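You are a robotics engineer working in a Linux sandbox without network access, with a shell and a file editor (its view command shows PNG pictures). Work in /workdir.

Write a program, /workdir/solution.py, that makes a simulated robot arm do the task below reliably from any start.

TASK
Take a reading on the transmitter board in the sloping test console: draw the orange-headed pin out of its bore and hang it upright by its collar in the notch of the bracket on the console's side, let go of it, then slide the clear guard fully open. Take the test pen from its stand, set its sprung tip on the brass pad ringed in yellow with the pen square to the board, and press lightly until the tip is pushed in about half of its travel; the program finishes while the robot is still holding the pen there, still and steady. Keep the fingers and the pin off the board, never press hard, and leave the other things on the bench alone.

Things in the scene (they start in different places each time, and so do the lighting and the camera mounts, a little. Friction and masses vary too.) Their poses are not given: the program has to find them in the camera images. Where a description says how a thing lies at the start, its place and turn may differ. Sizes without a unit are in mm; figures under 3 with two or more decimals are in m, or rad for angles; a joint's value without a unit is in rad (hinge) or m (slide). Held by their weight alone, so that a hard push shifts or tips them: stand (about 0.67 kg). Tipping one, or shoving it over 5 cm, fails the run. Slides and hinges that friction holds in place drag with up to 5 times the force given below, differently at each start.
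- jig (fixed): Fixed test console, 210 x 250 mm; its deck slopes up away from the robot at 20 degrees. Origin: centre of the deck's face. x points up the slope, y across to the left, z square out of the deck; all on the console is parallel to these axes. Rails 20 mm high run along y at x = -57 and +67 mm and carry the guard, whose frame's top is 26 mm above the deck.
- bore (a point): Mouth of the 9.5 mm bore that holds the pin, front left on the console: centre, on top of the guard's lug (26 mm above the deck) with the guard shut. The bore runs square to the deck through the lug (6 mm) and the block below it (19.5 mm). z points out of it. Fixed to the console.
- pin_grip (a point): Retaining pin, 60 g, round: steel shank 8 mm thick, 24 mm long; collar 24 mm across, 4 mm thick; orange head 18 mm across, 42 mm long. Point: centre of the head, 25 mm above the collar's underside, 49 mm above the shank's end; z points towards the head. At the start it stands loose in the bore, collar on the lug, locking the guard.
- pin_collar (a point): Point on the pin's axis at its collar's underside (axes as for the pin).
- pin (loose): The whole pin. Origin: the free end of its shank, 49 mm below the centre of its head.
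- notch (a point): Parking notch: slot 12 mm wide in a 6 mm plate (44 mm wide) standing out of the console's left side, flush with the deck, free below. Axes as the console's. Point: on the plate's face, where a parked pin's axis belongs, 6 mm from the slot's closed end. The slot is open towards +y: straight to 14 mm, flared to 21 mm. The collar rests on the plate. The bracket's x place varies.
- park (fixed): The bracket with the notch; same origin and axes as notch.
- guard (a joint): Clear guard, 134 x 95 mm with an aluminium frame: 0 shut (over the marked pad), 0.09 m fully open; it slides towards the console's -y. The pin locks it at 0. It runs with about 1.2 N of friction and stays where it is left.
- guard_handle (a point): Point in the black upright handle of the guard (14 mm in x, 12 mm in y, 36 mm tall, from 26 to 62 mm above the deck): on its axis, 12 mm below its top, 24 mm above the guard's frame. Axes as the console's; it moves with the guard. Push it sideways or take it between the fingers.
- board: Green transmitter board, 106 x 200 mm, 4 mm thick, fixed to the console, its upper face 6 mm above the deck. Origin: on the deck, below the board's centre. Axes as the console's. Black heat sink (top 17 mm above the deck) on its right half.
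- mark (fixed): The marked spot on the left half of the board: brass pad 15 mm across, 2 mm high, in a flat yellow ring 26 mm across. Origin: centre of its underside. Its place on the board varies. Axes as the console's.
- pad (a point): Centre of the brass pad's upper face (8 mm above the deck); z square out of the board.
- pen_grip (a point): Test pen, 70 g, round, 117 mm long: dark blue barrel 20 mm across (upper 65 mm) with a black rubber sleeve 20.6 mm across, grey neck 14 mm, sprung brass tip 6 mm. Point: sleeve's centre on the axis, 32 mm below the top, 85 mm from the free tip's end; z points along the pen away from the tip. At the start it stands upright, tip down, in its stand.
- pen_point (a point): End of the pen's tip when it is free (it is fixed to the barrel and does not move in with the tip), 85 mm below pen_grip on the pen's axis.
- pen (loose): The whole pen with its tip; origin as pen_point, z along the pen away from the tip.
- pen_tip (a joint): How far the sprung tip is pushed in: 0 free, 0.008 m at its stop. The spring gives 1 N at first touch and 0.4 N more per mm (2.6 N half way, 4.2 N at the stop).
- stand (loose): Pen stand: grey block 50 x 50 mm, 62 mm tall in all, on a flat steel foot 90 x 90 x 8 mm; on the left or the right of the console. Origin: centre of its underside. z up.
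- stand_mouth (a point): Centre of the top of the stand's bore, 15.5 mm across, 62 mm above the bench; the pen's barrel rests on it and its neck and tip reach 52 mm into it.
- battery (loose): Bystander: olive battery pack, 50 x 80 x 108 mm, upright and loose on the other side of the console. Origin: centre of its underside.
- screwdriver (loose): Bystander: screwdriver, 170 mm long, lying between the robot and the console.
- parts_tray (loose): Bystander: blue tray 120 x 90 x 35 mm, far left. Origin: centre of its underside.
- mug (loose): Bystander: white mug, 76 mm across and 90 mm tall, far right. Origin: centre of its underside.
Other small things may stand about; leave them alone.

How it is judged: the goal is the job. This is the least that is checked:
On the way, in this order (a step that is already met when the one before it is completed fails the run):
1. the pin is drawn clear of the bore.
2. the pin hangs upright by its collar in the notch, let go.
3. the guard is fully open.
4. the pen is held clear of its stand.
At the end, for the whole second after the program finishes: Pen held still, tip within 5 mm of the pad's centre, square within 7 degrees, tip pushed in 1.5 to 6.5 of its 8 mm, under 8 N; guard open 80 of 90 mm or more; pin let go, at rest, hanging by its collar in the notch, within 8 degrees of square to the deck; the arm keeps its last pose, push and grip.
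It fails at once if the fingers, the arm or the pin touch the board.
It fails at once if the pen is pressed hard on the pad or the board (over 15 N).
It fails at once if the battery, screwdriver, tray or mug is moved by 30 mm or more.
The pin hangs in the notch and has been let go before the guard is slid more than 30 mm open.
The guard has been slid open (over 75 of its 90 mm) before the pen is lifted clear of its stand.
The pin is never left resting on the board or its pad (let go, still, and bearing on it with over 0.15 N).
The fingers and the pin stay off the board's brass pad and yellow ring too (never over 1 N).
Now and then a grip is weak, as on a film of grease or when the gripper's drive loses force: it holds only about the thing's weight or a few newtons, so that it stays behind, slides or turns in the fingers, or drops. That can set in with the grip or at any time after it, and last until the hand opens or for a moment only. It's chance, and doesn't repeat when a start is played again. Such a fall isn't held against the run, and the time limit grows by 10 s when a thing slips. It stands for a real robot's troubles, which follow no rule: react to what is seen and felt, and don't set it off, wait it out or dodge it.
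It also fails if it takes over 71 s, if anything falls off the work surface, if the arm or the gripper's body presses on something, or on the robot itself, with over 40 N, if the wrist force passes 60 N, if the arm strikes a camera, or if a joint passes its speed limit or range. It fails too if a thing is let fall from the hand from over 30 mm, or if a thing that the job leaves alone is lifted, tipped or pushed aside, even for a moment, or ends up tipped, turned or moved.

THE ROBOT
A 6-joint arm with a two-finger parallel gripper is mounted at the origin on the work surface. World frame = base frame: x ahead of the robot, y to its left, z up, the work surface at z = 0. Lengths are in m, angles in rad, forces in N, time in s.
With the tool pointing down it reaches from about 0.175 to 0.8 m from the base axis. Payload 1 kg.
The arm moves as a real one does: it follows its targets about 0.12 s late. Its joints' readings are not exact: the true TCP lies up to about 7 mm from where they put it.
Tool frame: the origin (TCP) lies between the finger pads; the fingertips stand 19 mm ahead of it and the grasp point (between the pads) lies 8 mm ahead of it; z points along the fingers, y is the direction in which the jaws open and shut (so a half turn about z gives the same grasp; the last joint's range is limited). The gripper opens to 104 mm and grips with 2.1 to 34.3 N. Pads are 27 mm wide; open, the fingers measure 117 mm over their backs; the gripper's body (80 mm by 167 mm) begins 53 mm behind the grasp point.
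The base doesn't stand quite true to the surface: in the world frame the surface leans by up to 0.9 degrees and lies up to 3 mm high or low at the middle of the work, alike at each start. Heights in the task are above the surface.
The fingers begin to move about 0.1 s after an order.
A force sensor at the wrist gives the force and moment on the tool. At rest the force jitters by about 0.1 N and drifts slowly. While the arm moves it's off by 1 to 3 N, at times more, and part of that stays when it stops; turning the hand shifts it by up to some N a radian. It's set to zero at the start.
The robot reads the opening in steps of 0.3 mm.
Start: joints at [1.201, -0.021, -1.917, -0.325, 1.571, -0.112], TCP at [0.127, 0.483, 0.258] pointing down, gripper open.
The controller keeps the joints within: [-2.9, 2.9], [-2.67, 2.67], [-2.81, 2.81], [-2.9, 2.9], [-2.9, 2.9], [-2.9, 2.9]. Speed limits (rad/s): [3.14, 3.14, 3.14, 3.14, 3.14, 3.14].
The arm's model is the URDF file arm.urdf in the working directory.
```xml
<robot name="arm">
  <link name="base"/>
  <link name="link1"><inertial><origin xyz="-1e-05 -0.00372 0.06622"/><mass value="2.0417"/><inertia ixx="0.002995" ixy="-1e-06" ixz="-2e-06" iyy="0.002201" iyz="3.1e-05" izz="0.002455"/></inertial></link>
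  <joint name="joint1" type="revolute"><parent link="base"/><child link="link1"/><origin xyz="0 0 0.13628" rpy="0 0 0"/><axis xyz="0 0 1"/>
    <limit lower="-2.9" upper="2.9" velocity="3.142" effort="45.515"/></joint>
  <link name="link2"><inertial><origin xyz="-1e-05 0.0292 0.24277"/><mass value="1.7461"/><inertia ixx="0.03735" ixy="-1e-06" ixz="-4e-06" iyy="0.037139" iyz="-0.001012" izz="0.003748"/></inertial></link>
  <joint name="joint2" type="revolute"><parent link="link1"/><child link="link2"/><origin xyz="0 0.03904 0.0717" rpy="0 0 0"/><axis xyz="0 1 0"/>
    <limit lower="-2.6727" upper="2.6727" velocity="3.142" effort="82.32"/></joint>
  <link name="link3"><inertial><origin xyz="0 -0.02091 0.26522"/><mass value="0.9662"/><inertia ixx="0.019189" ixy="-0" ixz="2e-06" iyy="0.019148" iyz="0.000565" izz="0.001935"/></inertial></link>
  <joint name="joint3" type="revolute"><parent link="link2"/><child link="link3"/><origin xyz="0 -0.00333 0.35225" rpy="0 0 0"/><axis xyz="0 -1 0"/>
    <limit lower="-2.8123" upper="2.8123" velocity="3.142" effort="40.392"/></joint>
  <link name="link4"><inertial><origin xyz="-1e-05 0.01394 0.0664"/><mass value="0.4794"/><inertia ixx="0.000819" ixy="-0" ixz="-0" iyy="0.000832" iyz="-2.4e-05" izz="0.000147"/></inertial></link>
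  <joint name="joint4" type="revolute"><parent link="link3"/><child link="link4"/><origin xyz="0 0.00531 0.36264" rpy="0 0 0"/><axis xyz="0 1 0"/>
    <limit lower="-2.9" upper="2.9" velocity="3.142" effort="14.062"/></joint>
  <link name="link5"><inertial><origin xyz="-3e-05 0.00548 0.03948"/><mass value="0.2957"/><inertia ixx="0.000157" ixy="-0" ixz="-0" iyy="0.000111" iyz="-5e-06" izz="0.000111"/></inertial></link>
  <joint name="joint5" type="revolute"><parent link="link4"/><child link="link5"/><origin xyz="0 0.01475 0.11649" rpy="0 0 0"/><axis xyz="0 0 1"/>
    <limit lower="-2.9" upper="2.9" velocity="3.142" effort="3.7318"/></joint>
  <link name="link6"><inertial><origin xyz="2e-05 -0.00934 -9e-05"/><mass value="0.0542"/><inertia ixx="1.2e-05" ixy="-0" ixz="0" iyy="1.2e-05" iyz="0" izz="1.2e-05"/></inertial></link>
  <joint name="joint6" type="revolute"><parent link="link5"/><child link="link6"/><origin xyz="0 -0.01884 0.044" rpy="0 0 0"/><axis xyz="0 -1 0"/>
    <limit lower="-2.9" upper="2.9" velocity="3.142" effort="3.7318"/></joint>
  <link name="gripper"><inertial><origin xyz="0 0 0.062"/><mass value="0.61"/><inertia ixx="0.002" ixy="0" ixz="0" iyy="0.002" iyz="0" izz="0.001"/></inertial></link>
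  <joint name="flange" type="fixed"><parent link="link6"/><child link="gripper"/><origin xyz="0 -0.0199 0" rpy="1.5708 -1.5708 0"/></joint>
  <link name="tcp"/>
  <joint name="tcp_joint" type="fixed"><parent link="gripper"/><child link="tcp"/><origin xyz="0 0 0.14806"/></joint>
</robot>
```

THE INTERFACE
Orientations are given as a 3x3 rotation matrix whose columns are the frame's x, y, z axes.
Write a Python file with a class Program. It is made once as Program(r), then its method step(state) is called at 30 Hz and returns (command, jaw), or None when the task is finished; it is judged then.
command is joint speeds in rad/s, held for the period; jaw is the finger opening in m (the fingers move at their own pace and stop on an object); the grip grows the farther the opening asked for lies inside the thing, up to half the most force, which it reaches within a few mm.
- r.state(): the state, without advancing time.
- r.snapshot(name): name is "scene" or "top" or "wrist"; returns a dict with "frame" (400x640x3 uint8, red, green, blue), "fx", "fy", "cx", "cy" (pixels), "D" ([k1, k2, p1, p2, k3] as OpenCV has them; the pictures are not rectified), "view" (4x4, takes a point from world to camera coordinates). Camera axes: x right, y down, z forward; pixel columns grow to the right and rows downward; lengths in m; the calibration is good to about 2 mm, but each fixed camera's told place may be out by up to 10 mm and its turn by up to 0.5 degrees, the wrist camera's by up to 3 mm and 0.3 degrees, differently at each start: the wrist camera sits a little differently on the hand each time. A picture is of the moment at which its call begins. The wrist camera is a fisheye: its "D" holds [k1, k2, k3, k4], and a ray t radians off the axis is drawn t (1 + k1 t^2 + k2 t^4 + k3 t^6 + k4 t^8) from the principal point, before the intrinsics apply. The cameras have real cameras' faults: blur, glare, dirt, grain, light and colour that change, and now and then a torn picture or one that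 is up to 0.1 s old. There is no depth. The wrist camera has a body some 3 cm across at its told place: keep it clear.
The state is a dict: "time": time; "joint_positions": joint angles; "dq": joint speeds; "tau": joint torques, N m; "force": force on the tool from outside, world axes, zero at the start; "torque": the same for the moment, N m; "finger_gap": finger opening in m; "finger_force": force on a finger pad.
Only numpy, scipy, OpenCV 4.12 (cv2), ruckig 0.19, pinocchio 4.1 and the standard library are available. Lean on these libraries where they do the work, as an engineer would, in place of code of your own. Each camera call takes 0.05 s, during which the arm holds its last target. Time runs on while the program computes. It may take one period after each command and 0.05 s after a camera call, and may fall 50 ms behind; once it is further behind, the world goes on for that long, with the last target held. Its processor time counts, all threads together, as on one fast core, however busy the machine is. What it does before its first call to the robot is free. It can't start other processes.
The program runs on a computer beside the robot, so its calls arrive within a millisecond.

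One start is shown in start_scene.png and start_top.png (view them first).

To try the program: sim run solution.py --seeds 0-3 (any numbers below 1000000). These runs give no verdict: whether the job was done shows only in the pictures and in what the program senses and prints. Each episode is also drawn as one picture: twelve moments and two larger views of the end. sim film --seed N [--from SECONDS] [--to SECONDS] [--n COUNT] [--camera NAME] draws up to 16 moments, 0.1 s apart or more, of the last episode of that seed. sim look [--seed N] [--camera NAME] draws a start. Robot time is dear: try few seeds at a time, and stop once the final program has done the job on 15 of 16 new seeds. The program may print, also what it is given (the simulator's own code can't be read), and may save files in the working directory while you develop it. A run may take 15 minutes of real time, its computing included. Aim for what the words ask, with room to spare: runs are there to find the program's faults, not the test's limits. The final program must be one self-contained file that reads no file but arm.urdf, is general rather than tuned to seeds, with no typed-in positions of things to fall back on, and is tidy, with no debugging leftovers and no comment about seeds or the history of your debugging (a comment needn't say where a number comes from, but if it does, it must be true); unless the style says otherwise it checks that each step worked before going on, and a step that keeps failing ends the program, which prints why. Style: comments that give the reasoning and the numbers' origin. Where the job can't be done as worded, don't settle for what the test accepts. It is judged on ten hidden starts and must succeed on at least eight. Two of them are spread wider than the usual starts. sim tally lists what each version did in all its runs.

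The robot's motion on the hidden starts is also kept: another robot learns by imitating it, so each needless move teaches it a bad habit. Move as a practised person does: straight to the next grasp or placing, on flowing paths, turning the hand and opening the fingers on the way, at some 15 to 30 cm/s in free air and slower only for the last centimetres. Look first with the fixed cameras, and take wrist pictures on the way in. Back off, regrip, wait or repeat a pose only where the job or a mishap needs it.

View /workdir/start_scene.png

View /workdir/start_top.png

```bash
cd /workdir; ls -la; sim --help; sim run --help; sim look --help; sim film --help; nproc; python -V; cat arm.urdf | head -5
```

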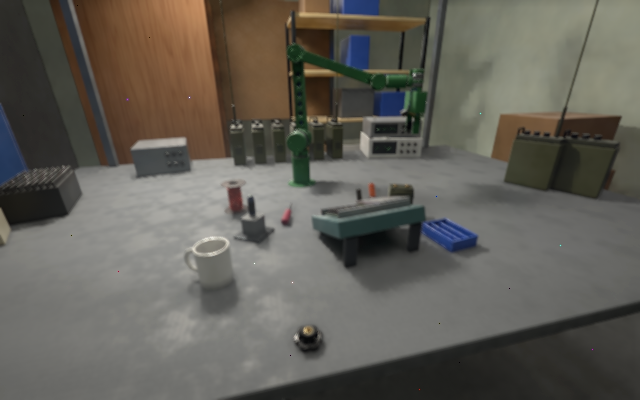

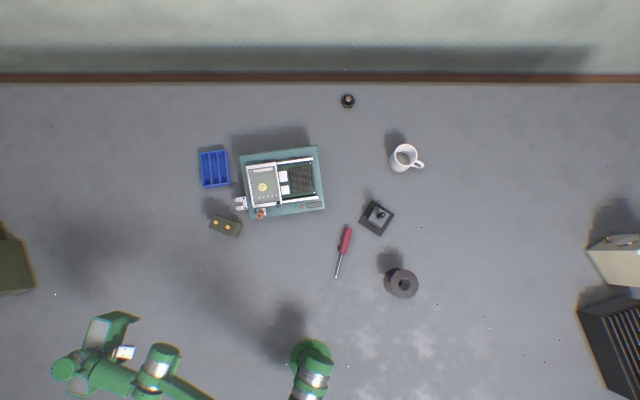

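```text
total 492
drwxr-xr-x  3 agent agent   4096 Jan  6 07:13 .
drwxr-xr-x 23 root  root    4096 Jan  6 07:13 ..
-rw-r--r--  1 agent agent   3043 Jan  1  1970 arm.urdf
drwxr-xr-x  2 agent agent   4096 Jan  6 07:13 pics
-rw-r--r--  1 agent agent 220057 Jan  1  1970 start_scene.png
-rw-r--r--  1 agent agent 262848 Jan  1  1970 start_top.png
usage: sim [-h] {run,look,film,tally} ...

positional arguments:
  {run,look,film,tally}

options:
  -h, --help            show this help message and exit
usage: sim run [-h] [--seeds SEEDS] [--film] program

positional arguments:
  program

options:
  -h, --help     show this help message and exit
  --seeds SEEDS
  --film
usage: sim look [-h] [--seed SEED] [--camera CAMERA]

options:
  -h, --help       show this help message and exit
  --seed SEED
  --camera CAMERA
usage: sim film [-h] [--seed SEED] [--from START] [--to STOP] [--n N]
                [--camera CAMERA]

options:
  -h, --help       show this help message and exit
  --seed SEED
  --from START
  --to STOP
  --n N
  --camera CAMERA
4
Python 3.13.15
<robot name="arm">
  <link name="base"/>
  <link name="link1"><inertial><origin xyz="-1e-05 -0.00372 0.06622"/><mass value="2.0417"/><inertia ixx="0.002995" ixy="-1e-06" ixz="-2e-06" iyy="0.002201" iyz="3.1e-05" izz="0.002455"/></inertial></link>
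  <joint name="joint1" type="revolute"><parent link="base"/><child link="link1"/><origin xyz="0 0 0.13628" rpy="0 0 0"/><axis xyz="0 0 1"/>
    <limit lower="-2.9" upper="2.9" velocity="3.142" effort="45.515"/></joint>
```

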